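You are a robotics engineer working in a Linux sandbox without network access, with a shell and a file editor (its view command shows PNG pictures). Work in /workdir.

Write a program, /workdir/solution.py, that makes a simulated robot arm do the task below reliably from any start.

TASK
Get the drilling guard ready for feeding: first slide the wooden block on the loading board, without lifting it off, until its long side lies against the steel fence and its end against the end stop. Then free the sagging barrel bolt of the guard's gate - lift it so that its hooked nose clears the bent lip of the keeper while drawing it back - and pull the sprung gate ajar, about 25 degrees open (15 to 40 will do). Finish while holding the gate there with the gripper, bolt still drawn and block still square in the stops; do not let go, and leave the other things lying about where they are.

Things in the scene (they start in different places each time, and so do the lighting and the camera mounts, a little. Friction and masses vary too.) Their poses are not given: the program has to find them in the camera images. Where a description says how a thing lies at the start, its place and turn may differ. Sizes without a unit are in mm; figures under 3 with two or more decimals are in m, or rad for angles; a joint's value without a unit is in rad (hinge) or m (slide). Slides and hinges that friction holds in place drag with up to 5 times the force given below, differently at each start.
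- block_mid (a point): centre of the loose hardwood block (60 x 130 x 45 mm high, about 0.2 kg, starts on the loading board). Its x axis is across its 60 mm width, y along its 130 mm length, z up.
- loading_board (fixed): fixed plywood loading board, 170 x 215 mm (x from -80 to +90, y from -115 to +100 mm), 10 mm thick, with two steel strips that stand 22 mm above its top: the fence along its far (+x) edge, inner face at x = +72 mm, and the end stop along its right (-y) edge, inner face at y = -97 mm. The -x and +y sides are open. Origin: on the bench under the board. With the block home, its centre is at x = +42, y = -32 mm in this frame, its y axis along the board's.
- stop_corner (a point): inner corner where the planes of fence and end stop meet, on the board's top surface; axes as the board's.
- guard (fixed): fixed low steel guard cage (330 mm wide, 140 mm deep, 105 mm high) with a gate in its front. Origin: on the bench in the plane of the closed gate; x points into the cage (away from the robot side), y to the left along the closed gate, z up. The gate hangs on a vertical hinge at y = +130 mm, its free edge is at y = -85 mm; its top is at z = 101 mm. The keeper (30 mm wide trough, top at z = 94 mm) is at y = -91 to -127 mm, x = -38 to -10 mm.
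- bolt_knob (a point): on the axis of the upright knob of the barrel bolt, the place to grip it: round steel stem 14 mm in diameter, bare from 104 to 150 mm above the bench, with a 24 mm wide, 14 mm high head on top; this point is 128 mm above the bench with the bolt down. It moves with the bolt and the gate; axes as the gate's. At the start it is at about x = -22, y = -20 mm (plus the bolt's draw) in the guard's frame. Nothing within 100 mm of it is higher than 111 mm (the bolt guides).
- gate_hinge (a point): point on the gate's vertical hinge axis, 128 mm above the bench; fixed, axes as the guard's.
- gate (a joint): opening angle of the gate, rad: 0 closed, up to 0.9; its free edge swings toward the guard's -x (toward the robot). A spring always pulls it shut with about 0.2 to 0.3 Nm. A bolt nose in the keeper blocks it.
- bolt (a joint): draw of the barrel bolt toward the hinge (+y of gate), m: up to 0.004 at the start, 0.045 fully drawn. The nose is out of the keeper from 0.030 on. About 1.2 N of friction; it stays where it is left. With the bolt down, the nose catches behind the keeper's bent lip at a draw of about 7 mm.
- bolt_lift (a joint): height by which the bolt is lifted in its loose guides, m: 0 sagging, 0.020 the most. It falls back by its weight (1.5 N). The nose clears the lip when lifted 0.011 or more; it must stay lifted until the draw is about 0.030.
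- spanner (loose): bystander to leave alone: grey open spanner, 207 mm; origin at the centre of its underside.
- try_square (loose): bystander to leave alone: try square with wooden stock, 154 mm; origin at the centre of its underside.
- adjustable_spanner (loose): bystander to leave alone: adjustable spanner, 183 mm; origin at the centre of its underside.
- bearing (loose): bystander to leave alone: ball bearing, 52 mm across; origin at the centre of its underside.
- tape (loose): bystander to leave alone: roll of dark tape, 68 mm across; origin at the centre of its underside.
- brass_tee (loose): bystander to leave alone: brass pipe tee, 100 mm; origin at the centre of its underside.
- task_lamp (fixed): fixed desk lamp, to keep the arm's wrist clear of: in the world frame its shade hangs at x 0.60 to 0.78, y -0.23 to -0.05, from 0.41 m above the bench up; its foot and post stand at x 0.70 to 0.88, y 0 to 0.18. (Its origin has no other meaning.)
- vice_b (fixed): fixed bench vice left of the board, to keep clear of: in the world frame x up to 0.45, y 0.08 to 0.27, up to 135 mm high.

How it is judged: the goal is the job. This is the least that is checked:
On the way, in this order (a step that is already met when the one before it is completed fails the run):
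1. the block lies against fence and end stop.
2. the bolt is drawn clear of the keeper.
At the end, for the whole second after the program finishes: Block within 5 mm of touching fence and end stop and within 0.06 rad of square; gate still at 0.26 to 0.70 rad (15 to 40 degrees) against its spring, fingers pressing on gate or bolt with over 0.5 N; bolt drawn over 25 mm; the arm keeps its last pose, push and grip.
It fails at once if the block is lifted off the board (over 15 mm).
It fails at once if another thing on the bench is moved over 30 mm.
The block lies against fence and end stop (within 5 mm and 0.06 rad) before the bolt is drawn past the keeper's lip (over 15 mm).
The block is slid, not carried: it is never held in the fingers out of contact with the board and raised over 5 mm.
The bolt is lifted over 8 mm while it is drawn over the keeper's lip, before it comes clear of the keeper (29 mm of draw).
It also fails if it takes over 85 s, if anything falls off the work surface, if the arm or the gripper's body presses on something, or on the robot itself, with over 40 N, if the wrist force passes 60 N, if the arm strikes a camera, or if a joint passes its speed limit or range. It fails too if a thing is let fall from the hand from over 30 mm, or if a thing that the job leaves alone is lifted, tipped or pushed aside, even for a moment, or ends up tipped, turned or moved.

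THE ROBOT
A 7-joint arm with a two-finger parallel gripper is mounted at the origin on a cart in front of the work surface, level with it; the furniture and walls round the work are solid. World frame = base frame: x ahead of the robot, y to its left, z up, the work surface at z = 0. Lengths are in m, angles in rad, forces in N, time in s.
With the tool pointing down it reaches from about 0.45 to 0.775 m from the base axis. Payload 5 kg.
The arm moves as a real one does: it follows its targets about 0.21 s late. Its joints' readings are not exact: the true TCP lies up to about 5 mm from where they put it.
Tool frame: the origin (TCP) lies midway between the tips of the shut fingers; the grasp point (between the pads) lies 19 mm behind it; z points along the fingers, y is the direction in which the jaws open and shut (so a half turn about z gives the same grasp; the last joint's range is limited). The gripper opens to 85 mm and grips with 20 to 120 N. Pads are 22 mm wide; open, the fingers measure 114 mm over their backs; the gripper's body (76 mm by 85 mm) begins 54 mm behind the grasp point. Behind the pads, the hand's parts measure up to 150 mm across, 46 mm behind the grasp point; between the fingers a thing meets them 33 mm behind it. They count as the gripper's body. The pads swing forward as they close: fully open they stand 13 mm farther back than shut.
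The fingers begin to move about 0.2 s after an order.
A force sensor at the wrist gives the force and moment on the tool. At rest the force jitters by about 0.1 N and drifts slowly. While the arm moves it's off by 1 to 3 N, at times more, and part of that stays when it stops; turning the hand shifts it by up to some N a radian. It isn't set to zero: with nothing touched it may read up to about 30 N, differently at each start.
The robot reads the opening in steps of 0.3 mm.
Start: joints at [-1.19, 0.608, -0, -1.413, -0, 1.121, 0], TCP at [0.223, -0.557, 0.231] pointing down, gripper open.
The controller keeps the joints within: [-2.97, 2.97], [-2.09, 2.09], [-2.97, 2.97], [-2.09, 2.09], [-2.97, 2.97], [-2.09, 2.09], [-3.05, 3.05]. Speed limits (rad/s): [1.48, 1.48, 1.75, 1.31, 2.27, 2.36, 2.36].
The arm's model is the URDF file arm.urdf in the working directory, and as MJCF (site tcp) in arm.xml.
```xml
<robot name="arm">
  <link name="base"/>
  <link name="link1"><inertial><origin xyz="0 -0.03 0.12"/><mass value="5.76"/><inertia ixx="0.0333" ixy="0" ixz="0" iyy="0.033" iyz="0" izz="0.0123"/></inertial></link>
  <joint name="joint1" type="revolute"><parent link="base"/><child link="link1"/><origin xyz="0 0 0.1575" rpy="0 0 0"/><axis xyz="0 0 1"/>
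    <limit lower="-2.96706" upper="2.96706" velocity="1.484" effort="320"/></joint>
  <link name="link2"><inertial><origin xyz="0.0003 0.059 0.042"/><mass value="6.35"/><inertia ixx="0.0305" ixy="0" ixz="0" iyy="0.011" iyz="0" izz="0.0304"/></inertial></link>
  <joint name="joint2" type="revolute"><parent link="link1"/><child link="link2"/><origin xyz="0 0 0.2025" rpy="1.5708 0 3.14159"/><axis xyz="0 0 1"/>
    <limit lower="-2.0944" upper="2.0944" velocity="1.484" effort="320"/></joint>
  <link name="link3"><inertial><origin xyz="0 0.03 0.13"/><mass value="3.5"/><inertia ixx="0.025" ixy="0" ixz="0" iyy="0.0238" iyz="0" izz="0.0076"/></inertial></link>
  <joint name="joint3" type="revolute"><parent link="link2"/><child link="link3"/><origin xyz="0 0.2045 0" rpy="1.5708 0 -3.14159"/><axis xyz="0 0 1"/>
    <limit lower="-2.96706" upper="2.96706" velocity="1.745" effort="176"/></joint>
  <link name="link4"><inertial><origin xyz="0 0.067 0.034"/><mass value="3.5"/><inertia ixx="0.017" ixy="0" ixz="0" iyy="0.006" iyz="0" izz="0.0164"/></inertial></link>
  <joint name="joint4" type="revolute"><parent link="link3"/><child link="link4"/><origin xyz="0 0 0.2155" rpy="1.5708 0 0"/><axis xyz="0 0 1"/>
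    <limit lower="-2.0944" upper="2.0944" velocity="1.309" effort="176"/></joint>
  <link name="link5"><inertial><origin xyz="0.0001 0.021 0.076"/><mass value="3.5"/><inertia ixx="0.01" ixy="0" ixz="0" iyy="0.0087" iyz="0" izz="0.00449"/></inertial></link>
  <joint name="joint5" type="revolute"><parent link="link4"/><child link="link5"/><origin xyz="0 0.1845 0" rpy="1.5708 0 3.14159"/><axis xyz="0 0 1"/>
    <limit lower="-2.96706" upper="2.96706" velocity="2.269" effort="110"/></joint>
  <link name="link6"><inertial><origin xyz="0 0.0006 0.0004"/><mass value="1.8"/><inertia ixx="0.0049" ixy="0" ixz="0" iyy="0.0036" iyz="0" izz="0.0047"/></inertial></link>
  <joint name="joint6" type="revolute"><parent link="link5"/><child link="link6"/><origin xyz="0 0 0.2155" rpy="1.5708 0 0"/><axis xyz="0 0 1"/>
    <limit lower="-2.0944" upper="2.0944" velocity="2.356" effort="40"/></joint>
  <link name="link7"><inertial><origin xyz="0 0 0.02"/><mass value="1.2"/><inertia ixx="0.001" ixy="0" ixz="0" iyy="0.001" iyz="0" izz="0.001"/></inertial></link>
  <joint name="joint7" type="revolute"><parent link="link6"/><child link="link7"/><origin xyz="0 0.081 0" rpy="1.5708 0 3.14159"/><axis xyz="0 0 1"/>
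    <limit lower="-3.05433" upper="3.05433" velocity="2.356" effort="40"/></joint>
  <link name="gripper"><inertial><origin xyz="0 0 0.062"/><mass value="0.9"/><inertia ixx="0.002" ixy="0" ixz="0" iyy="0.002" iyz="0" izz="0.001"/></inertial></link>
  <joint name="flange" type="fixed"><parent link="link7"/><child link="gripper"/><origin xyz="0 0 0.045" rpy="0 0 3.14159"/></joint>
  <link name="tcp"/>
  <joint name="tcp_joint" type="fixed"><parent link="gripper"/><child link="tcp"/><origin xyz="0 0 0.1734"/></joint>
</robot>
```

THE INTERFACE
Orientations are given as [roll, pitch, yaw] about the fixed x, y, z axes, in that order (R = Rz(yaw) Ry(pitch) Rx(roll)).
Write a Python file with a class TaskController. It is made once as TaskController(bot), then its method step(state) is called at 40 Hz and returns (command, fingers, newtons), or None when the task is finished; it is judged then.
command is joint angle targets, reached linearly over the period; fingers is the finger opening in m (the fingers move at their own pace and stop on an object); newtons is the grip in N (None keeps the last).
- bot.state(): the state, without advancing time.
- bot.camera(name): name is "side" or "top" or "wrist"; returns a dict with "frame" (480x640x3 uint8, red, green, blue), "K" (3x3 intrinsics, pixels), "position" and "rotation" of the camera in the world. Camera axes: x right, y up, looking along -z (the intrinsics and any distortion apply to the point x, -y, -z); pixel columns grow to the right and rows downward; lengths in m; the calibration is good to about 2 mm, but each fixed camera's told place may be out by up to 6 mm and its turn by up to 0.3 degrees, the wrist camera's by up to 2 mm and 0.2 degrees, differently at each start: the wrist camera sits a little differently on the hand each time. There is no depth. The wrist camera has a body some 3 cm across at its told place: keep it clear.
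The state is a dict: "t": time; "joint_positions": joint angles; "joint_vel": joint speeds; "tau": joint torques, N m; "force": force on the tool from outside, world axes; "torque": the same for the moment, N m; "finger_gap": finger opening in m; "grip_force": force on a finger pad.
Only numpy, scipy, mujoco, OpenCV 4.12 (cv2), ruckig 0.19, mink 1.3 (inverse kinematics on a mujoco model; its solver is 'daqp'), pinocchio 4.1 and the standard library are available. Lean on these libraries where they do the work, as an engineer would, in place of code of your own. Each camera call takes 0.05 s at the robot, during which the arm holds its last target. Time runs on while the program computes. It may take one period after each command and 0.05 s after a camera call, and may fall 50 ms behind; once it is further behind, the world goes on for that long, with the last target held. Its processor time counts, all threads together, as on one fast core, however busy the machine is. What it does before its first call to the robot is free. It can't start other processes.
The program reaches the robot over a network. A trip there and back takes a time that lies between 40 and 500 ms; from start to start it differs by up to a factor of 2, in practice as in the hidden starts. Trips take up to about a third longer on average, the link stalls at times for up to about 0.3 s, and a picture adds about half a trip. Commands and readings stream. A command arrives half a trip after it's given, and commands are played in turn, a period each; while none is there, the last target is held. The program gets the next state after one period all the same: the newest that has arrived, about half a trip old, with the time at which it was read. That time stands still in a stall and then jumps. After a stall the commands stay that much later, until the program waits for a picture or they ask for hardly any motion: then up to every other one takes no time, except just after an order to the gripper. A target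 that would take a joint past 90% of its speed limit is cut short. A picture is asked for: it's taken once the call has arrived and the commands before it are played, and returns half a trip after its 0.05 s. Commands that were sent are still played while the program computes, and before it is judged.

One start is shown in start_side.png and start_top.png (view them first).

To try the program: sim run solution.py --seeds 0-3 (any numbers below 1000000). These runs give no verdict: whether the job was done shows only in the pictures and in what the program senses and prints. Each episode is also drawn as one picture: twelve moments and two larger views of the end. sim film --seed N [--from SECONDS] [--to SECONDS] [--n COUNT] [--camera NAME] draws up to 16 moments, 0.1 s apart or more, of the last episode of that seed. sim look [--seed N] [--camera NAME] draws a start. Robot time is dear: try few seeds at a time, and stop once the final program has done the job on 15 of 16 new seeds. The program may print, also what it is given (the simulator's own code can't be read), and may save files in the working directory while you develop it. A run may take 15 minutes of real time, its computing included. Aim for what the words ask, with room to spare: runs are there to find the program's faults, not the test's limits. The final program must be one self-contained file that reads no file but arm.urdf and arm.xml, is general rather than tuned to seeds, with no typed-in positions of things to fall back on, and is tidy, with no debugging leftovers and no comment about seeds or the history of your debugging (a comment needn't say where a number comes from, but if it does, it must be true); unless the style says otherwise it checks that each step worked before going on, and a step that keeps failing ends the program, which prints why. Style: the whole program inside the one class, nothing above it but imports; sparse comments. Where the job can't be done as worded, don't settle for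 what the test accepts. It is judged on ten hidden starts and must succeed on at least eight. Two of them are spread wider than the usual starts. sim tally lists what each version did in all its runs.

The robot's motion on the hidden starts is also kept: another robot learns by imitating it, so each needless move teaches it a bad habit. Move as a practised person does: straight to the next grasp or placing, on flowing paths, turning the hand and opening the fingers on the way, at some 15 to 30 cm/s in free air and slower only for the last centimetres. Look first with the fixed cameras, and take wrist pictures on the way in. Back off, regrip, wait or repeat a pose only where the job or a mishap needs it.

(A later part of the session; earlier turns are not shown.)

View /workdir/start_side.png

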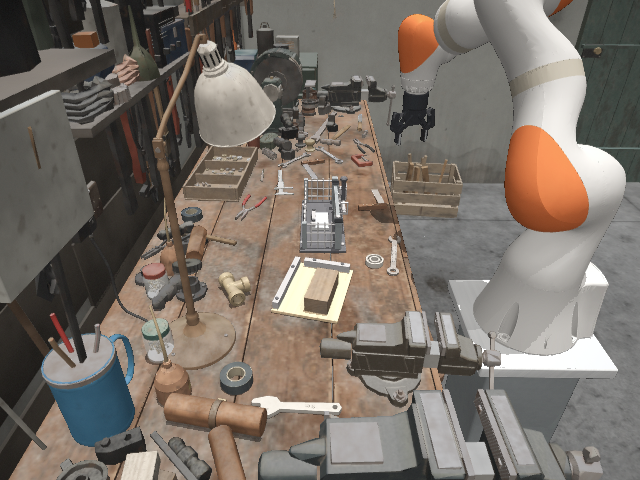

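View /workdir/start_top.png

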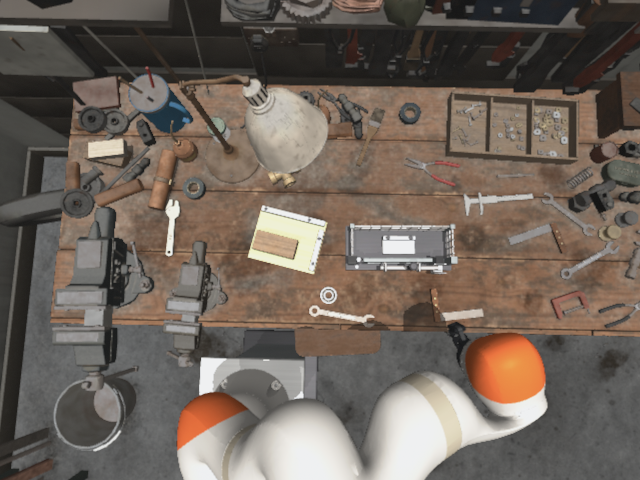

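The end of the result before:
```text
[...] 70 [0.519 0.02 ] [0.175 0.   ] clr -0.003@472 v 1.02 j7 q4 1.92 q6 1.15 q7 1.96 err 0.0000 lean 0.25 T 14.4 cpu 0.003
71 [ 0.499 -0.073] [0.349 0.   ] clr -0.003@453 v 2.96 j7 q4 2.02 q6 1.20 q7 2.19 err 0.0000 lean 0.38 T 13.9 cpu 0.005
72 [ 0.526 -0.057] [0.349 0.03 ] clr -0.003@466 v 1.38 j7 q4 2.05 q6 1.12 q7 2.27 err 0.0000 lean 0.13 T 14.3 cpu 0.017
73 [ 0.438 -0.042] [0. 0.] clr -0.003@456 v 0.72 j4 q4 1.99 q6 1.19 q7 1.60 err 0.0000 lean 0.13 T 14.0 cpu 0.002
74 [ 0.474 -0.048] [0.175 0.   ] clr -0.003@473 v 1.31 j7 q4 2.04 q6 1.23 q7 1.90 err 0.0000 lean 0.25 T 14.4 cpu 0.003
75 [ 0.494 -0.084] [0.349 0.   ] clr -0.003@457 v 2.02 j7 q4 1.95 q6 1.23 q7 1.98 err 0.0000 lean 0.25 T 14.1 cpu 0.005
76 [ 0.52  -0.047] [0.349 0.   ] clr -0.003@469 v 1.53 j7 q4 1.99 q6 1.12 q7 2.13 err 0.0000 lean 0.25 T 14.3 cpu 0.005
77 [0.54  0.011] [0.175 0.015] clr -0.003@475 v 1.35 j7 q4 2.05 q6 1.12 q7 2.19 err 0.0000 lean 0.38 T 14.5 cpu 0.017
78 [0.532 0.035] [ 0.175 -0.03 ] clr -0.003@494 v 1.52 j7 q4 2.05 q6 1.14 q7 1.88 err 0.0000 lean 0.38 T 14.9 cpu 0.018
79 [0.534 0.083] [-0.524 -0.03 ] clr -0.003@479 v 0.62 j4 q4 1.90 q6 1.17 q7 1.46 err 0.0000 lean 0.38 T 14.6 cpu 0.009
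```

```bash
cd /workdir; cat > dev/e.py <<'E'
from u import *
import itertools
D=pickle.load(open('data/w0.pkl','rb'))
m=mujoco.MjModel.from_xml_path('arm.xml');d=mujoco.MjData(m);d.qpos[:]=[-1.19,0.608,0,-1.413,0,1.121,0];mujoco.mj_forward(m,d)
W=d.xpos[6];El=d.xpos[4];out=[]
for c,box in ((D[1],(140,0,540,200)),(D[0],(200,50,600,450))):
    s=3;f=cv2.resize(c['frame'][...,::-1],None,fx=s,fy=s,interpolation=cv2.INTER_CUBIC)
    R=Rot.from_euler('xyz',c['rotation']).as_matrix()
    for p,r in [(W,.08),(W-[0,0,.09],.055)]+[(W+(El-W)*k,.065) for k in(.2,.4,.6)]:
        z=-(p-c['position'])@R[:,2];cv2.circle(f,tuple((proj(c,p)*s).astype(int)),int(s*c['K'][0,0]*r/z),(0,255,0))
    P=np.array(list(itertools.product((.6,.78),(-.23,-.05),(.41,.6))))
    for a,b in itertools.combinations(P,2):
        if (a!=b).sum()==1:cv2.line(f,*[tuple((proj(c,x)*s).astype(int)) for x in(a,b)],(0,0,255))
    out.append(f[box[1]*s:box[3]*s,box[0]*s:box[2]*s])
cv2.imwrite('m.png',np.vstack(out))
E
python3 dev/e.py
```

View /workdir/m.png

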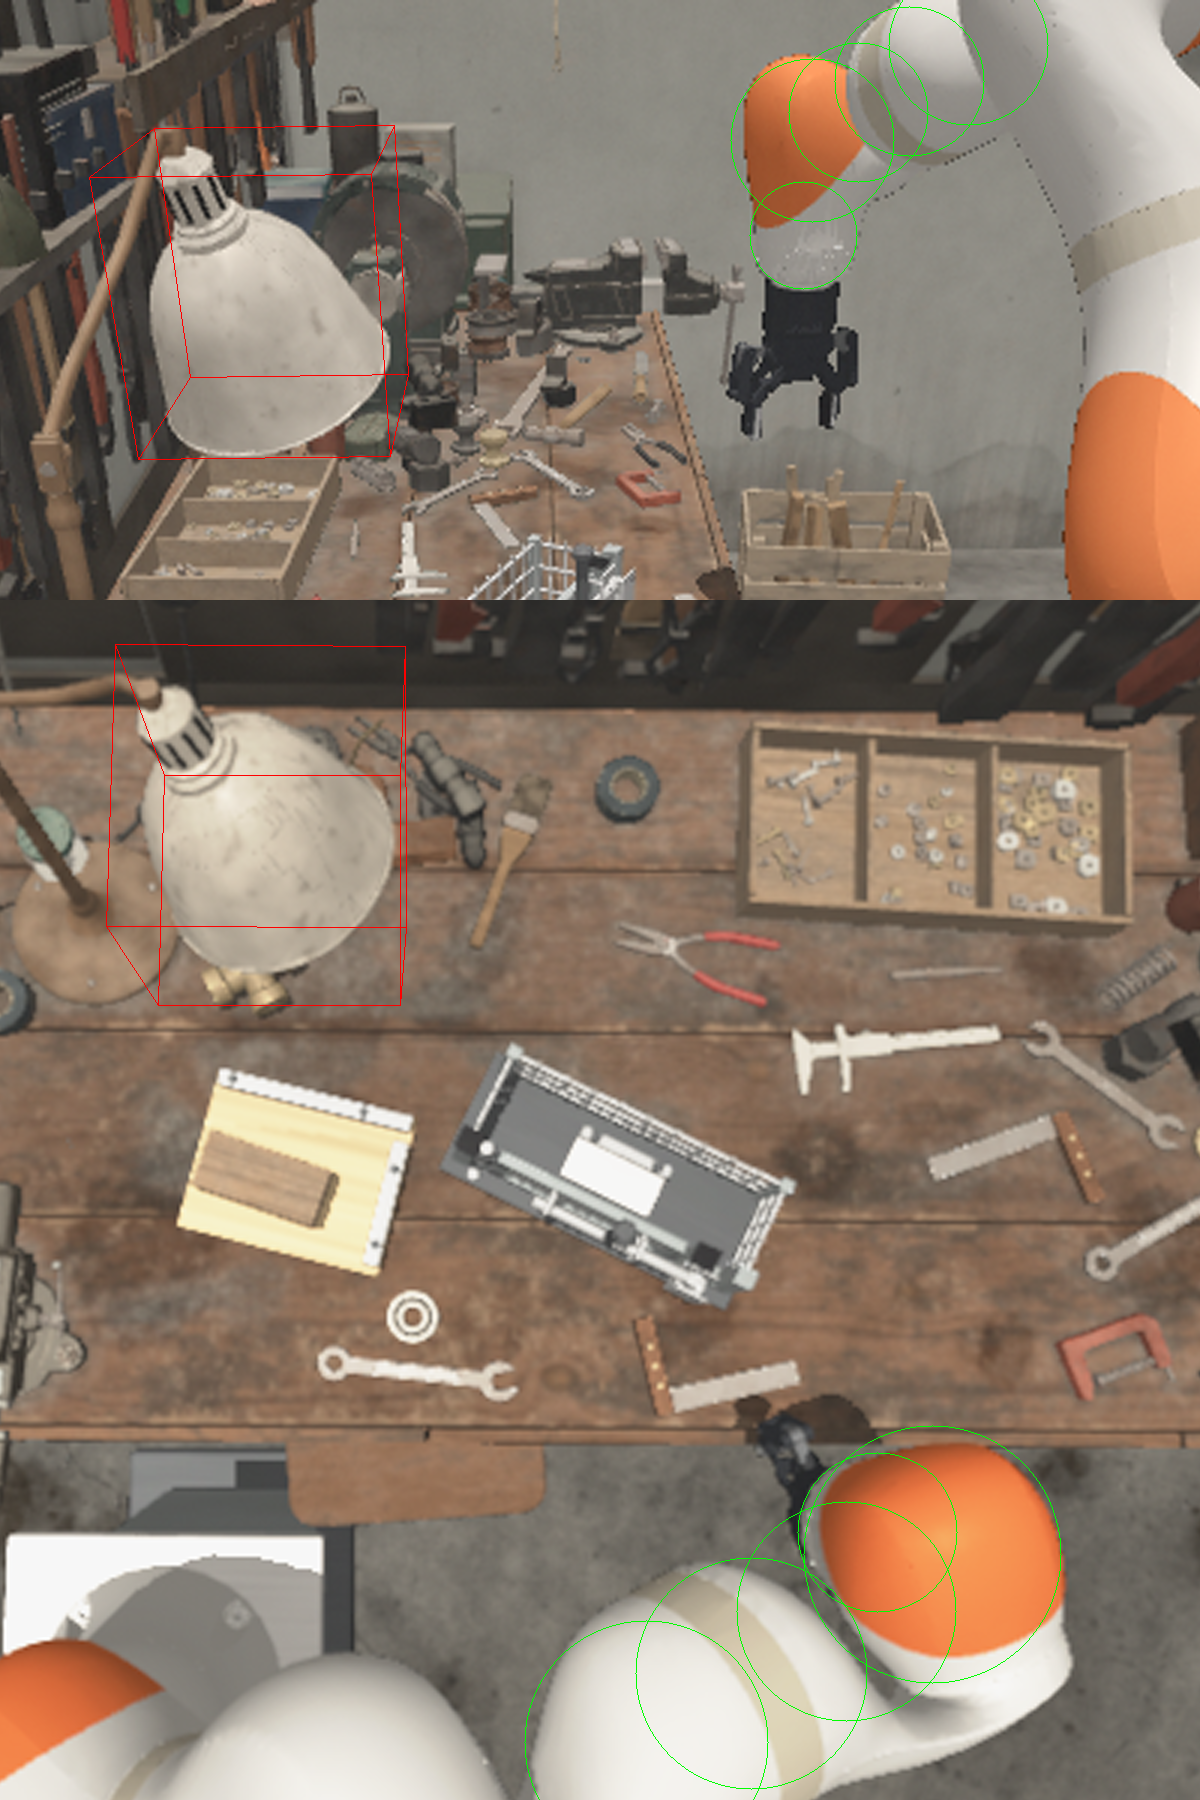

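```bash
cd /workdir; python3 - <<'E'
s=open('solution.py').read()
def rep(a,b,n=1):
    global s
    assert s.count(a)>=1,a
    s=s.replace(a,b)
def between(a,b,new):
    global s
    i=s.index(a);j=s.index(b,i);s=s[:i]+new+s[j:]
rep("""A hand pose adds the tilt about the jaws' axis and the
    lean of the wrist back toward the robot. The camera is on the hand's +x side.""","""A hand pose adds the tilt about the jaws' axis.
    The camera is on the hand's +x side.""")
rep("import BPoly","import BPoly, CubicSpline")
rep("-0.2994, 0.085]","-0.2994, 0.08]")
rep("[0.07] * 3]","[0.06, 0.065, 0.07]]")
rep("compute_yaw_radians(), 0, 0]","compute_yaw_radians(), 0]\n        self.joints = self.arm.q.copy()")
rep("    OPEN, KNOB","    JOINT_SPEEDS = np.array([1.48, 1.48, 1.75, 1.31, 2.27, 2.36, 2.36])\n    OPEN, KNOB")
between("        try:\n            self.pose = next","    # ---","""        try:
            next(self.script)
        except StopIteration:
            return None
        except self.Failure as why:
            print("Giving up:", why)
            return None
        return self.joints, self.fingers, self.newtons

""")
between("        yaw, tilt, lean =","\n    # ---","""        yaw, tilt = np.asarray(pose)[..., 3:].T
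        return Rotation.from_euler("xyz", np.stack([np.full_like(yaw, np.pi), -tilt, yaw], -1))
""")
rep("]), tilt, 0]","]), tilt]")
rep("knob), 0, 0]","knob), 0]")
rep("distance]), 0, 0, 0]","distance]), 0, 0]")
rep("0.215, 0]), 0, 0]","0.215, 0]), 0]")
rep("GRIP_Z, 0], 0, 0]","GRIP_Z, 0], 0]")
rep("[0, 10, -10, 20, -20, 30, -30]","[0, 10, -10, 20, 30]")
rep("self.backed(p, 0.035)","self.backed(p, 0.025)")
rep(">= 0.015",">= 0.008");rep("15 mm of room","8 mm of room")
between("        aim = self.place(board","    # ---","""        \"\"\"A pose on the way in to the block from which the wrist camera sees the stops.\"\"\"
        grasp = self.hand_on(block, grip)
        aim = self.place(board, [self.relative(board, block)[0], -0.005, 0.02, 0])
        above = np.r_[aim[:3], (board[3] + block[3] - np.pi) / 2, grip[0] / 2]
        above[:3] -= self.attitude(above).apply([-0.014, 0, 0.135])
        views = (above + [out, 0, 0, 0, 0] for out in (-0.01, -0.03, 0.01, -0.05, 0.03, -0.07, -0.09, -0.11))
        return self.clearest(views, lambda v: self.curve([v, self.backed(grasp, 0.05), grasp], 12))

""")
rep("""            yield from self.follow([self.backed(grasp, 0.06), grasp], speed=0.22)""","""            yield from self.follow([self.backed(grasp, 0.05), grasp], speed=0.22)""")
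between("    def curve(","    def clamp(",'''    @staticmethod
    def curve(controls, count=30):
        return BPoly(np.array(controls)[:, None], [0, 1])(np.linspace(0, 1, count))

    def solve(self, pose):
        self.tcp_task.set_target(mink.SE3.from_rotation_and_translation(
            mink.SO3.from_matrix(self.attitude(pose).as_matrix()), pose[:3]))
        for _ in range(3):
            change = mink.solve_ik(self.arm, [self.tcp_task, self.elbow_task], 1.0, "daqp",
                                   damping=1e-6, limits=self.limits)
            self.arm.integrate_inplace(change, 1.0)
        if np.linalg.norm(self.tcp_task.compute_error(self.arm)[:3]) > 0.002:
            raise self.Failure(f"cannot reach {pose[:3].round(3)}")
        return self.arm.q.copy()

    def travel(self, goal, fingers=None):
        """A free move, bowed as little as the obstacles allow; from low down it rises first."""
        leave = [self.backed(self.pose, 0.06)] if self.pose[2] < 0.1 else []
        first, second = (self.pose + share * (goal - self.pose) for share in (0.2, 0.65))
        first[2], second[2] = (first[2] + goal[2]) / 2, max(second[2], goal[2])
        bows = itertools.product((0, 0.04, -0.04, 0.08, -0.08, -0.12, -0.16, -0.2), (0, 0.04, 0.08), (1, 0.5))
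        routes = ([*leave, first + [out, 0, up, 0, 0], second + [late * out, 0, up, 0, 0], goal]
                  for out, up, late in sorted(bows, key=lambda b: abs(b[0]) + b[1]))
        route = self.clearest(routes, lambda r: self.curve([self.pose, *r], 25)[2:-2])
        for _ in self.follow(route, speed=0.30):
            if fingers and self.pose[2] > 0.09:
                self.fingers = fingers
            yield

    def follow(self, controls, speed):
        return self.trace(self.curve([self.pose, *controls]), speed)

    def trace(self, path, speed):
        """Run along a path of hand poses, jerk-limited and slowed where a joint would be too fast."""
        self.arm.update(self.joints)
        joints = np.array([self.solve(pose) for pose in path])
        demands = np.c_[np.linalg.norm(np.diff(path[:, :3], axis=0), axis=1),
                        speed * np.diff(joints, axis=0) / (0.75 * self.JOINT_SPEEDS)]
        way = np.r_[0, np.cumsum(np.linalg.norm(demands, 4, axis=1) + 1e-9)]
        spline = CubicSpline(way, np.c_[path, joints])
        wish, profile = ruckig.InputParameter(1), ruckig.Trajectory(1)
        wish.target_position = [way[-1]]
        wish.max_velocity, wish.max_acceleration, wish.max_jerk = [speed], [0.7], [3.0]
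        ruckig.Ruckig(1).calculate(wish, profile)
        for t in np.arange(self.DT, profile.duration + self.DT, self.DT):
            self.pose, self.joints = np.split(spline(profile.at_time(min(t, profile.duration))[0][0]), [5])
            yield

    def shift(self, change):
        self.pose = self.pose + np.r_[change, 0, 0]
        self.arm.update(self.joints)
        self.joints = self.solve(self.pose)

    def hold(self, seconds):
        for _ in range(round(seconds / self.DT)):
            yield

''')
rep("            yield self.pose + self.turn([0.005 * self.DT, -0.005 * self.DT, 0, 0, 0, 0], board[3])","            yield self.shift(self.turn([0.005 * self.DT, -0.005 * self.DT, 0], board[3]))")
rep("yield self.pose\n","yield\n")
open('solution.py','w').write(s)
s=open('dev/wrap.txt').read()
open('dev/wrap.txt','w').write(s.replace("st['t'],s.pose,","st['t'],s.pose,0,"))
s=open('dev/off.py').read()
s=s.replace("t.arm.get","t.sensed.get").replace("Q.append(r[0]);","t.sensed.update(r[0]);Q.append(r[0]);").replace("abs(P[:,5]).max()","Q[:,5].min()").replace("lean","q6min").replace("-100","-160")
s=s.replace("    def locate_knob(s):return","    def locate_knob(s):\n        s.n=len(P)\n        return").replace("P[:-160]","P[:t.n]")
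open('dev/off.py','w').write(s)
E
python3 dev/off.py
```

```text
0 [ 0.514 -0.114] [-0.175 -0.015] clr 0.009@301 v 0.63 j7 q4 1.82 q6 1.12 q7 1.44 err 0.0000 q6min 0.60 T 13.5 cpu 0.013
1 [ 0.456 -0.028] [0. 0.] clr 0.019@309 v 0.64 j7 q4 1.99 q6 1.12 q7 1.26 err 0.0000 q6min 0.49 T 13.9 cpu 0.009
2 [ 0.439 -0.036] [0. 0.] clr 0.014@76 v 0.57 j7 q4 2.05 q6 1.12 q7 1.95 err 0.0000 q6min 0.47 T 13.7 cpu 0.009
3 [ 0.508 -0.042] [0.175 0.015] clr 0.011@306 v 0.64 j4 q4 2.02 q6 1.12 q7 2.02 err 0.0000 q6min 0.63 T 14.3 cpu 0.015
4 [0.548 0.008] [0.175 0.   ] clr -0.003@319 v 0.70 j7 q4 1.97 q6 1.25 q7 2.30 err 0.0000 q6min 0.67 T 14.9 cpu 0.017
5 [ 0.47  -0.019] [0. 0.] clr 0.017@306 v 0.62 j7 q4 1.99 q6 1.12 q7 1.58 err 0.0000 q6min 0.52 T 13.8 cpu 0.008
6 [ 0.537 -0.092] [0.349 0.03 ] clr 0.005@304 v 0.72 j7 q4 2.06 q6 1.12 q7 2.17 err 0.0000 q6min 0.54 T 14.5 cpu 0.017
7 [ 0.464 -0.054] [0. 0.] clr 0.025@306 v 0.58 j7 q4 2.00 q6 1.12 q7 1.54 err 0.0000 q6min 0.49 T 13.9 cpu 0.009
8 [ 0.486 -0.02 ] [0.    0.015] clr 0.008@298 v 0.60 j7 q4 1.94 q6 1.12 q7 1.49 err 0.0000 q6min 0.56 T 13.7 cpu 0.011
9 [ 0.48  -0.085] [0. 0.] clr 0.010@301 v 0.64 j7 q4 1.93 q6 1.20 q7 1.23 err 0.0000 q6min 0.52 T 13.8 cpu 0.011
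10 [ 0.553 -0.047] [0.349 0.   ] clr -0.001@322 v 0.73 j7 q4 2.03 q6 1.17 q7 2.15 err 0.0000 q6min 0.59 T 14.9 cpu 0.017
11 [0.52  0.005] [ 0.349 -0.03 ] clr 0.009@331 v 0.72 j7 q4 1.99 q6 1.26 q7 2.46 err 0.0000 q6min 0.66 T 14.9 cpu 0.011
12 [ 0.491 -0.038] [0. 0.] clr 0.010@307 v 0.64 j7 q4 1.98 q6 1.13 q7 1.60 err 0.0000 q6min 0.52 T 13.8 cpu 0.011
13 [0.517 0.023] [ 0.175 -0.03 ] clr 0.009@324 v 0.68 j7 q4 2.00 q6 1.19 q7 2.29 err 0.0000 q6min 0.68 T 14.8 cpu 0.015
14 [ 0.494 -0.006] [0.   0.03] clr 0.012@309 v 0.55 j7 q4 1.94 q6 1.12 q7 1.40 err 0.0000 q6min 0.55 T 14.3 cpu 0.011
15 [ 0.475 -0.011] [0. 0.] clr 0.016@315 v 0.62 j7 q4 2.00 q6 1.12 q7 2.11 err 0.0000 q6min 0.53 T 13.9 cpu 0.009
16 [ 0.498 -0.1  ] [-0.175 -0.03 ] clr 0.011@287 v 0.58 j7 q4 1.81 q6 1.21 q7 1.15 err 0.0000 q6min 0.74 T 13.2 cpu 0.013
17 [ 0.465 -0.044] [0. 0.] clr 0.018@309 v 0.65 j7 q4 2.01 q6 1.13 q7 1.50 err 0.0000 q6min 0.49 T 13.8 cpu 0.009
Traceback (most recent call last):
  File "/workdir/dev/off.py", line 32, in <module>
    k=np.argmin([t.clearance(p[None]) for p in P[:t.n]])
                                                  ^^^
AttributeError: 'S' object has no attribute 'n'
```

```bash
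cd /workdir; sed -i 's/with contextlib.redirect_stdout(io.StringIO()):/o=io.StringIO();t.n=None\n    with contextlib.redirect_stdout(o):/; s/^    Q=np.array(Q)/    if "Giv" in o.getvalue():print(o.getvalue(),len(P))\n    Q=np.array(Q)/' dev/off.py; python3 dev/off.py | tail -n +19
```

```text
Giving up: cannot reach [ 0.397 -0.204  0.158]
 286
18 [ 0.554 -0.071] [0.349 0.015] clr 0.006@252 v 0.47 j4 q4 1.95 q6 1.12 q7 2.14 err 0.0000 q6min 0.76 T 7.2 cpu 0.014
19 [0.531 0.019] [0.175 0.   ] clr 0.011@320 v 0.68 j7 q4 2.00 q6 1.12 q7 2.13 err 0.0000 q6min 0.67 T 14.7 cpu 0.015
20 [ 0.527 -0.08 ] [0.349 0.   ] clr 0.007@300 v 0.72 j7 q4 2.00 q6 1.15 q7 2.00 err 0.0000 q6min 0.56 T 14.2 cpu 0.018
21 [ 0.501 -0.001] [ 0.175 -0.015] clr 0.010@316 v 0.67 j4 q4 1.98 q6 1.23 q7 2.27 err 0.0000 q6min 0.69 T 14.6 cpu 0.013
22 [ 0.493 -0.079] [0.175 0.015] clr 0.008@303 v 0.65 j7 q4 1.94 q6 1.17 q7 1.68 err 0.0000 q6min 0.49 T 13.7 cpu 0.011
23 [ 0.558 -0.063] [0.349 0.   ] clr -0.014@323 v 0.71 j7 q4 2.05 q6 1.12 q7 2.29 err 0.0000 q6min 0.60 T 14.8 cpu 0.019
24 [ 0.533 -0.081] [0.349 0.015] clr 0.008@306 v 0.69 j7 q4 2.02 q6 1.20 q7 2.23 err 0.0000 q6min 0.60 T 14.4 cpu 0.017
25 [ 0.488 -0.043] [0. 0.] clr 0.011@303 v 0.64 j7 q4 1.97 q6 1.12 q7 1.50 err 0.0000 q6min 0.52 T 13.8 cpu 0.011
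26 [ 0.516 -0.029] [0.175 0.015] clr 0.009@313 v 0.64 j4 q4 1.96 q6 1.16 q7 2.09 err 0.0000 q6min 0.64 T 14.2 cpu 0.014
27 [ 0.52  -0.036] [0.175 0.03 ] clr 0.008@311 v 0.68 j4 q4 2.02 q6 1.25 q7 1.92 err 0.0000 q6min 0.63 T 14.9 cpu 0.019
28 [ 0.557 -0.048] [ 0.349 -0.015] clr -0.012@317 v 0.72 j7 q4 2.06 q6 1.12 q7 2.13 err 0.0000 q6min 0.58 T 14.8 cpu 0.018
29 [0.529 0.037] [0.    0.015] clr 0.006@314 v 0.63 j7 q4 2.07 q6 1.12 q7 1.81 err 0.0000 q6min 0.62 T 14.7 cpu 0.018
30 [ 0.536 -0.091] [0.349 0.015] clr 0.008@304 v 0.72 j7 q4 2.06 q6 1.12 q7 2.18 err 0.0000 q6min 0.51 T 14.5 cpu 0.017
31 [0.533 0.02 ] [0.   0.03] clr 0.003@322 v 0.62 j7 q4 2.03 q6 1.12 q7 1.62 err 0.0000 q6min 0.59 T 14.8 cpu 0.018
32 [ 0.428 -0.092] [0. 0.] clr 0.023@121 v 0.65 j7 q4 2.02 q6 1.15 q7 1.41 err 0.0000 q6min 0.46 T 13.7 cpu 0.009
33 [ 0.499 -0.09 ] [-0.175  0.   ] clr 0.010@302 v 0.59 j7 q4 1.89 q6 1.12 q7 1.29 err 0.0000 q6min 0.60 T 13.6 cpu 0.012
34 [ 0.495 -0.025] [0.175 0.   ] clr 0.013@317 v 0.66 j7 q4 2.02 q6 1.18 q7 1.93 err 0.0000 q6min 0.55 T 14.3 cpu 0.013
35 [ 0.496 -0.032] [0.175 0.   ] clr 0.010@315 v 0.62 j7 q4 1.99 q6 1.13 q7 1.67 err 0.0000 q6min 0.49 T 14.2 cpu 0.010
36 [ 0.44  -0.082] [0. 0.] clr 0.027@74 v 0.58 j7 q4 2.01 q6 1.12 q7 1.84 err 0.0000 q6min 0.47 T 13.4 cpu 0.009
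37 [0.536 0.017] [0.175 0.   ] clr 0.015@325 v 0.63 j7 q4 2.00 q6 1.12 q7 1.94 err 0.0000 q6min 0.64 T 14.7 cpu 0.014
38 [ 0.488 -0.054] [0.175 0.   ] clr 0.009@305 v 0.60 j7 q4 1.98 q6 1.12 q7 2.12 err 0.0000 q6min 0.60 T 13.9 cpu 0.012
39 [0.513 0.009] [0.175 0.   ] clr 0.008@323 v 0.70 j7 q4 1.97 q6 1.14 q7 2.00 err 0.0000 q6min 0.66 T 14.4 cpu 0.011
40 [0.556 0.084] [0. 0.] clr 0.009@328 v 0.59 j7 q4 1.99 q6 1.12 q7 2.04 err 0.0000 q6min 0.69 T 14.7 cpu 0.017
41 [0.541 0.045] [0. 0.] clr -0.003@315 v 0.59 j4 q4 2.05 q6 1.12 q7 1.45 err 0.0000 q6min 0.66 T 14.7 cpu 0.017
42 [ 0.474 -0.082] [0. 0.] clr 0.011@303 v 0.65 j7 q4 1.95 q6 1.22 q7 1.27 err 0.0000 q6min 0.51 T 13.8 cpu 0.009
43 [ 0.422 -0.103] [0. 0.] clr 0.024@118 v 0.56 j7 q4 2.02 q6 1.25 q7 1.28 err 0.0000 q6min 0.46 T 13.4 cpu 0.009
44 [ 0.456 -0.086] [0. 0.] clr 0.011@322 v 0.54 j7 q4 2.01 q6 1.14 q7 1.39 err 0.0000 q6min 0.47 T 13.4 cpu 0.009
45 [0.53  0.011] [0.175 0.   ] clr 0.008@321 v 0.66 j4 q4 1.95 q6 1.24 q7 1.75 err 0.0000 q6min 0.61 T 14.5 cpu 0.013
46 [0.546 0.033] [0.   0.03] clr 0.007@314 v 0.61 j7 q4 1.98 q6 1.12 q7 1.58 err 0.0000 q6min 0.66 T 14.2 cpu 0.018
47 [ 0.55  -0.073] [0.349 0.015] clr -0.011@307 v 0.71 j7 q4 1.97 q6 1.23 q7 2.11 err 0.0000 q6min 0.63 T 14.4 cpu 0.018
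48 [ 0.474 -0.101] [0. 0.] clr 0.012@297 v 0.56 j7 q4 1.90 q6 1.23 q7 1.26 err 0.0000 q6min 0.54 T 13.6 cpu 0.010
49 [ 0.493 -0.099] [0.349 0.   ] clr 0.010@301 v 0.72 j7 q4 1.91 q6 1.23 q7 2.14 err 0.0000 q6min 0.62 T 14.1 cpu 0.012
50 [ 0.516 -0.033] [0.175 0.   ] clr 0.010@307 v 0.62 j4 q4 2.04 q6 1.12 q7 1.60 err 0.0000 q6min 0.53 T 14.2 cpu 0.015
51 [0.567 0.058] [0.    0.015] clr -0.005@324 v 0.60 j4 q4 2.02 q6 1.12 q7 1.78 err 0.0000 q6min 0.71 T 14.9 cpu 0.018
52 [ 0.488 -0.032] [0. 0.] clr 0.012@317 v 0.62 j7 q4 2.02 q6 1.12 q7 1.77 err 0.0000 q6min 0.50 T 14.0 cpu 0.009
53 [ 0.471 -0.082] [0. 0.] clr 0.011@302 v 0.58 j7 q4 1.95 q6 1.19 q7 1.16 err 0.0000 q6min 0.50 T 13.6 cpu 0.009
54 [ 0.432 -0.096] [0. 0.] clr 0.014@119 v 0.64 j7 q4 2.05 q6 1.21 q7 1.52 err 0.0000 q6min 0.45 T 13.4 cpu 0.009
55 [0.511 0.01 ] [ 0.175 -0.015] clr 0.011@324 v 0.63 j7 q4 2.03 q6 1.12 q7 2.14 err 0.0000 q6min 0.62 T 14.8 cpu 0.013
56 [ 0.482 -0.074] [0. 0.] clr 0.011@306 v 0.56 j7 q4 1.96 q6 1.12 q7 1.49 err 0.0000 q6min 0.50 T 13.9 cpu 0.011
57 [ 0.452 -0.04 ] [0. 0.] clr 0.011@332 v 0.57 j7 q4 2.05 q6 1.19 q7 1.51 err 0.0000 q6min 0.45 T 13.8 cpu 0.009
58 [ 0.504 -0.045] [0.175 0.03 ] clr 0.008@299 v 0.66 j4 q4 1.98 q6 1.19 q7 2.17 err 0.0000 q6min 0.67 T 14.2 cpu 0.015
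59 [ 0.493 -0.011] [0.   0.03] clr 0.010@306 v 0.60 j4 q4 1.94 q6 1.16 q7 1.75 err 0.0000 q6min 0.58 T 14.1 cpu 0.013
60 [ 0.437 -0.055] [0. 0.] clr 0.032@73 v 0.50 j7 q4 2.00 q6 1.12 q7 1.17 err 0.0000 q6min 0.48 T 13.4 cpu 0.008
61 [ 0.491 -0.091] [0.175 0.   ] clr 0.010@300 v 0.64 j7 q4 1.94 q6 1.12 q7 1.61 err 0.0000 q6min 0.47 T 13.8 cpu 0.010
62 [ 0.414 -0.073] [0.    0.015] clr 0.012@130 v 0.61 j7 q4 2.06 q6 1.23 q7 1.86 err 0.0000 q6min 0.44 T 13.7 cpu 0.010
63 [ 0.453 -0.067] [0. 0.] clr 0.021@323 v 0.61 j7 q4 2.01 q6 1.12 q7 1.51 err 0.0000 q6min 0.48 T 13.4 cpu 0.009
64 [ 0.439 -0.079] [ 0.   -0.03] clr 0.009@130 v 0.66 j7 q4 2.06 q6 1.20 q7 1.49 err 0.0000 q6min 0.44 T 13.9 cpu 0.013
65 [ 0.492 -0.004] [0. 0.] clr 0.011@298 v 0.62 j7 q4 1.94 q6 1.12 q7 1.64 err 0.0000 q6min 0.57 T 13.6 cpu 0.011
66 [ 0.54  -0.039] [0.175 0.03 ] clr 0.002@316 v 0.68 j4 q4 1.96 q6 1.24 q7 1.86 err 0.0000 q6min 0.65 T 14.7 cpu 0.017
67 [ 0.498 -0.038] [0.175 0.015] clr 0.012@307 v 0.69 j7 q4 1.99 q6 1.12 q7 2.01 err 0.0000 q6min 0.65 T 14.2 cpu 0.013
68 [ 0.5   -0.044] [0.175 0.015] clr 0.011@302 v 0.61 j7 q4 1.93 q6 1.12 q7 1.81 err 0.0000 q6min 0.59 T 13.9 cpu 0.011
69 [0.518 0.014] [0.175 0.   ] clr 0.011@327 v 0.63 j7 q4 2.01 q6 1.12 q7 1.83 err 0.0000 q6min 0.56 T 14.2 cpu 0.009
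70 [0.519 0.02 ] [0.    0.015] clr 0.007@308 v 0.63 j4 q4 1.99 q6 1.15 q7 1.66 err 0.0000 q6min 0.62 T 14.4 cpu 0.018
71 [ 0.499 -0.073] [0.175 0.03 ] clr 0.011@300 v 0.68 j7 q4 1.95 q6 1.20 q7 1.94 err 0.0000 q6min 0.60 T 14.1 cpu 0.014
72 [ 0.526 -0.057] [0.349 0.   ] clr 0.005@315 v 0.72 j7 q4 2.04 q6 1.12 q7 2.25 err 0.0000 q6min 0.60 T 14.4 cpu 0.018
73 [ 0.438 -0.042] [0. 0.] clr 0.017@331 v 0.58 j4 q4 2.01 q6 1.19 q7 1.60 err 0.0000 q6min 0.48 T 13.5 cpu 0.009
74 [ 0.474 -0.048] [0. 0.] clr 0.010@320 v 0.65 j7 q4 2.03 q6 1.23 q7 1.43 err 0.0000 q6min 0.46 T 14.3 cpu 0.010
75 [ 0.494 -0.084] [0.175 0.03 ] clr 0.010@301 v 0.70 j7 q4 1.92 q6 1.23 q7 1.68 err 0.0000 q6min 0.48 T 14.2 cpu 0.011
76 [ 0.52  -0.047] [0.175 0.03 ] clr 0.008@312 v 0.63 j7 q4 1.96 q6 1.12 q7 1.84 err 0.0000 q6min 0.57 T 14.3 cpu 0.013
77 [0.54  0.011] [0.175 0.   ] clr 0.010@323 v 0.67 j7 q4 1.98 q6 1.12 q7 2.17 err 0.0000 q6min 0.68 T 14.5 cpu 0.016
78 [0.532 0.035] [ 0.175 -0.03 ] clr 0.013@332 v 0.64 j7 q4 2.00 q6 1.14 q7 1.88 err 0.0000 q6min 0.61 T 15.1 cpu 0.015
79 [0.534 0.083] [0.524 0.03 ] clr 0.002@176 v 0.69 j7 q4 2.06 q6 1.17 q7 2.53 err 0.0000 q6min 0.70 T 15.3 cpu 0.014
```

```bash
cd /workdir; cat > dev/ed.py <<'E'
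s=open('solution.py').read()
def rep(a,b):
    global s
    assert s.count(a)>=1,a
    s=s.replace(a,b)
def between(a,b,new):
    global s
    i=s.index(a);j=s.index(b,i);s=s[:i]+new+s[j:]
def save():open('solution.py','w').write(s)
E
PYTHONPATH=dev python3 - <<'E'
from ed import *
between("        leave = [self","        route = self.clearest","""        leave = [self.backed(self.pose, 0.045)] if self.pose[2] < 0.1 else []
        first, second = (self.pose + share * (goal - self.pose) for share in (0.2, 0.65))
        first[2], second[2] = (first[2] + goal[2]) / 2, max(second[2], goal[2])
        bows = itertools.product((0, 0.04, -0.04, 0.08, -0.08, -0.12, -0.16, -0.2), (0, 0.04, -0.05, 0.08), (1, 0.5))
        routes = ([*leave, first + [out, 0, up, 0, 0], second + [late * out, 0, max(up, 0), 0, 0], goal]
                  for out, up, late in sorted(bows, key=lambda b: abs(b[0]) + abs(b[1])))
""")
rep("room = span.min() - 0.412","room = 3 * (span.min() - 0.413)")
rep("> 0.002:\n            raise","> 0.008:\n            raise")
rep("ConfigurationLimit(model)","ConfigurationLimit(model, min_distance_from_limits=0.008)")
save()
E
python3 dev/off.py | awk '/Giv/ || /clr -/ || /clr 0.00[0-4]/ || !/err 0.0000/'
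cat solution.py dev/wrap.txt > dev_sol.py; sim run dev_sol.py --seeds 1
```

```text
4 [0.548 0.008] [0.175 0.   ] clr 0.003@318 v 0.70 j7 q4 1.98 q6 1.25 q7 2.30 err 0.0000 q6min 0.62 T 14.9 cpu 0.021
18 [ 0.554 -0.071] [0.349 0.015] clr -0.001@308 v 0.72 j7 q4 2.04 q6 1.12 q7 2.14 err 0.0000 q6min 0.54 T 14.4 cpu 0.021
23 [ 0.558 -0.063] [0.349 0.   ] clr -0.005@321 v 0.71 j7 q4 2.06 q6 1.12 q7 2.29 err 0.0000 q6min 0.55 T 14.8 cpu 0.021
28 [ 0.557 -0.048] [ 0.349 -0.015] clr -0.003@316 v 0.73 j7 q4 2.08 q6 1.12 q7 2.13 err 0.0000 q6min 0.52 T 14.8 cpu 0.020
41 [0.541 0.045] [0. 0.] clr 0.004@314 v 0.59 j4 q4 2.06 q6 1.12 q7 1.45 err 0.0000 q6min 0.65 T 14.7 cpu 0.021
47 [ 0.55  -0.073] [0.349 0.015] clr -0.002@306 v 0.71 j7 q4 1.98 q6 1.23 q7 2.11 err 0.0000 q6min 0.58 T 14.4 cpu 0.021
51 [0.567 0.058] [0.    0.015] clr 0.001@323 v 0.61 j4 q4 2.02 q6 1.12 q7 1.78 err 0.0000 q6min 0.68 T 14.8 cpu 0.021
79 [0.534 0.083] [0.524 0.03 ] clr 0.002@176 v 0.69 j7 q4 2.06 q6 1.17 q7 2.53 err 0.0000 q6min 0.70 T 15.2 cpu 0.014
seed 1: stopped at 8.06 s: the force at the wrist passed 60 N (8.06 s, 0.57 s of it while the program computed)
  peaks (forces smoothed over 0.04 s; joint_speed as a share of its limit): {'wrist_N': 60.15, 'joint_speed': 0.44}
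seed 1 drawn, picture: /workdir/pics/film_4_1.png
1 run
```

View /workdir/pics/film_4_1.png

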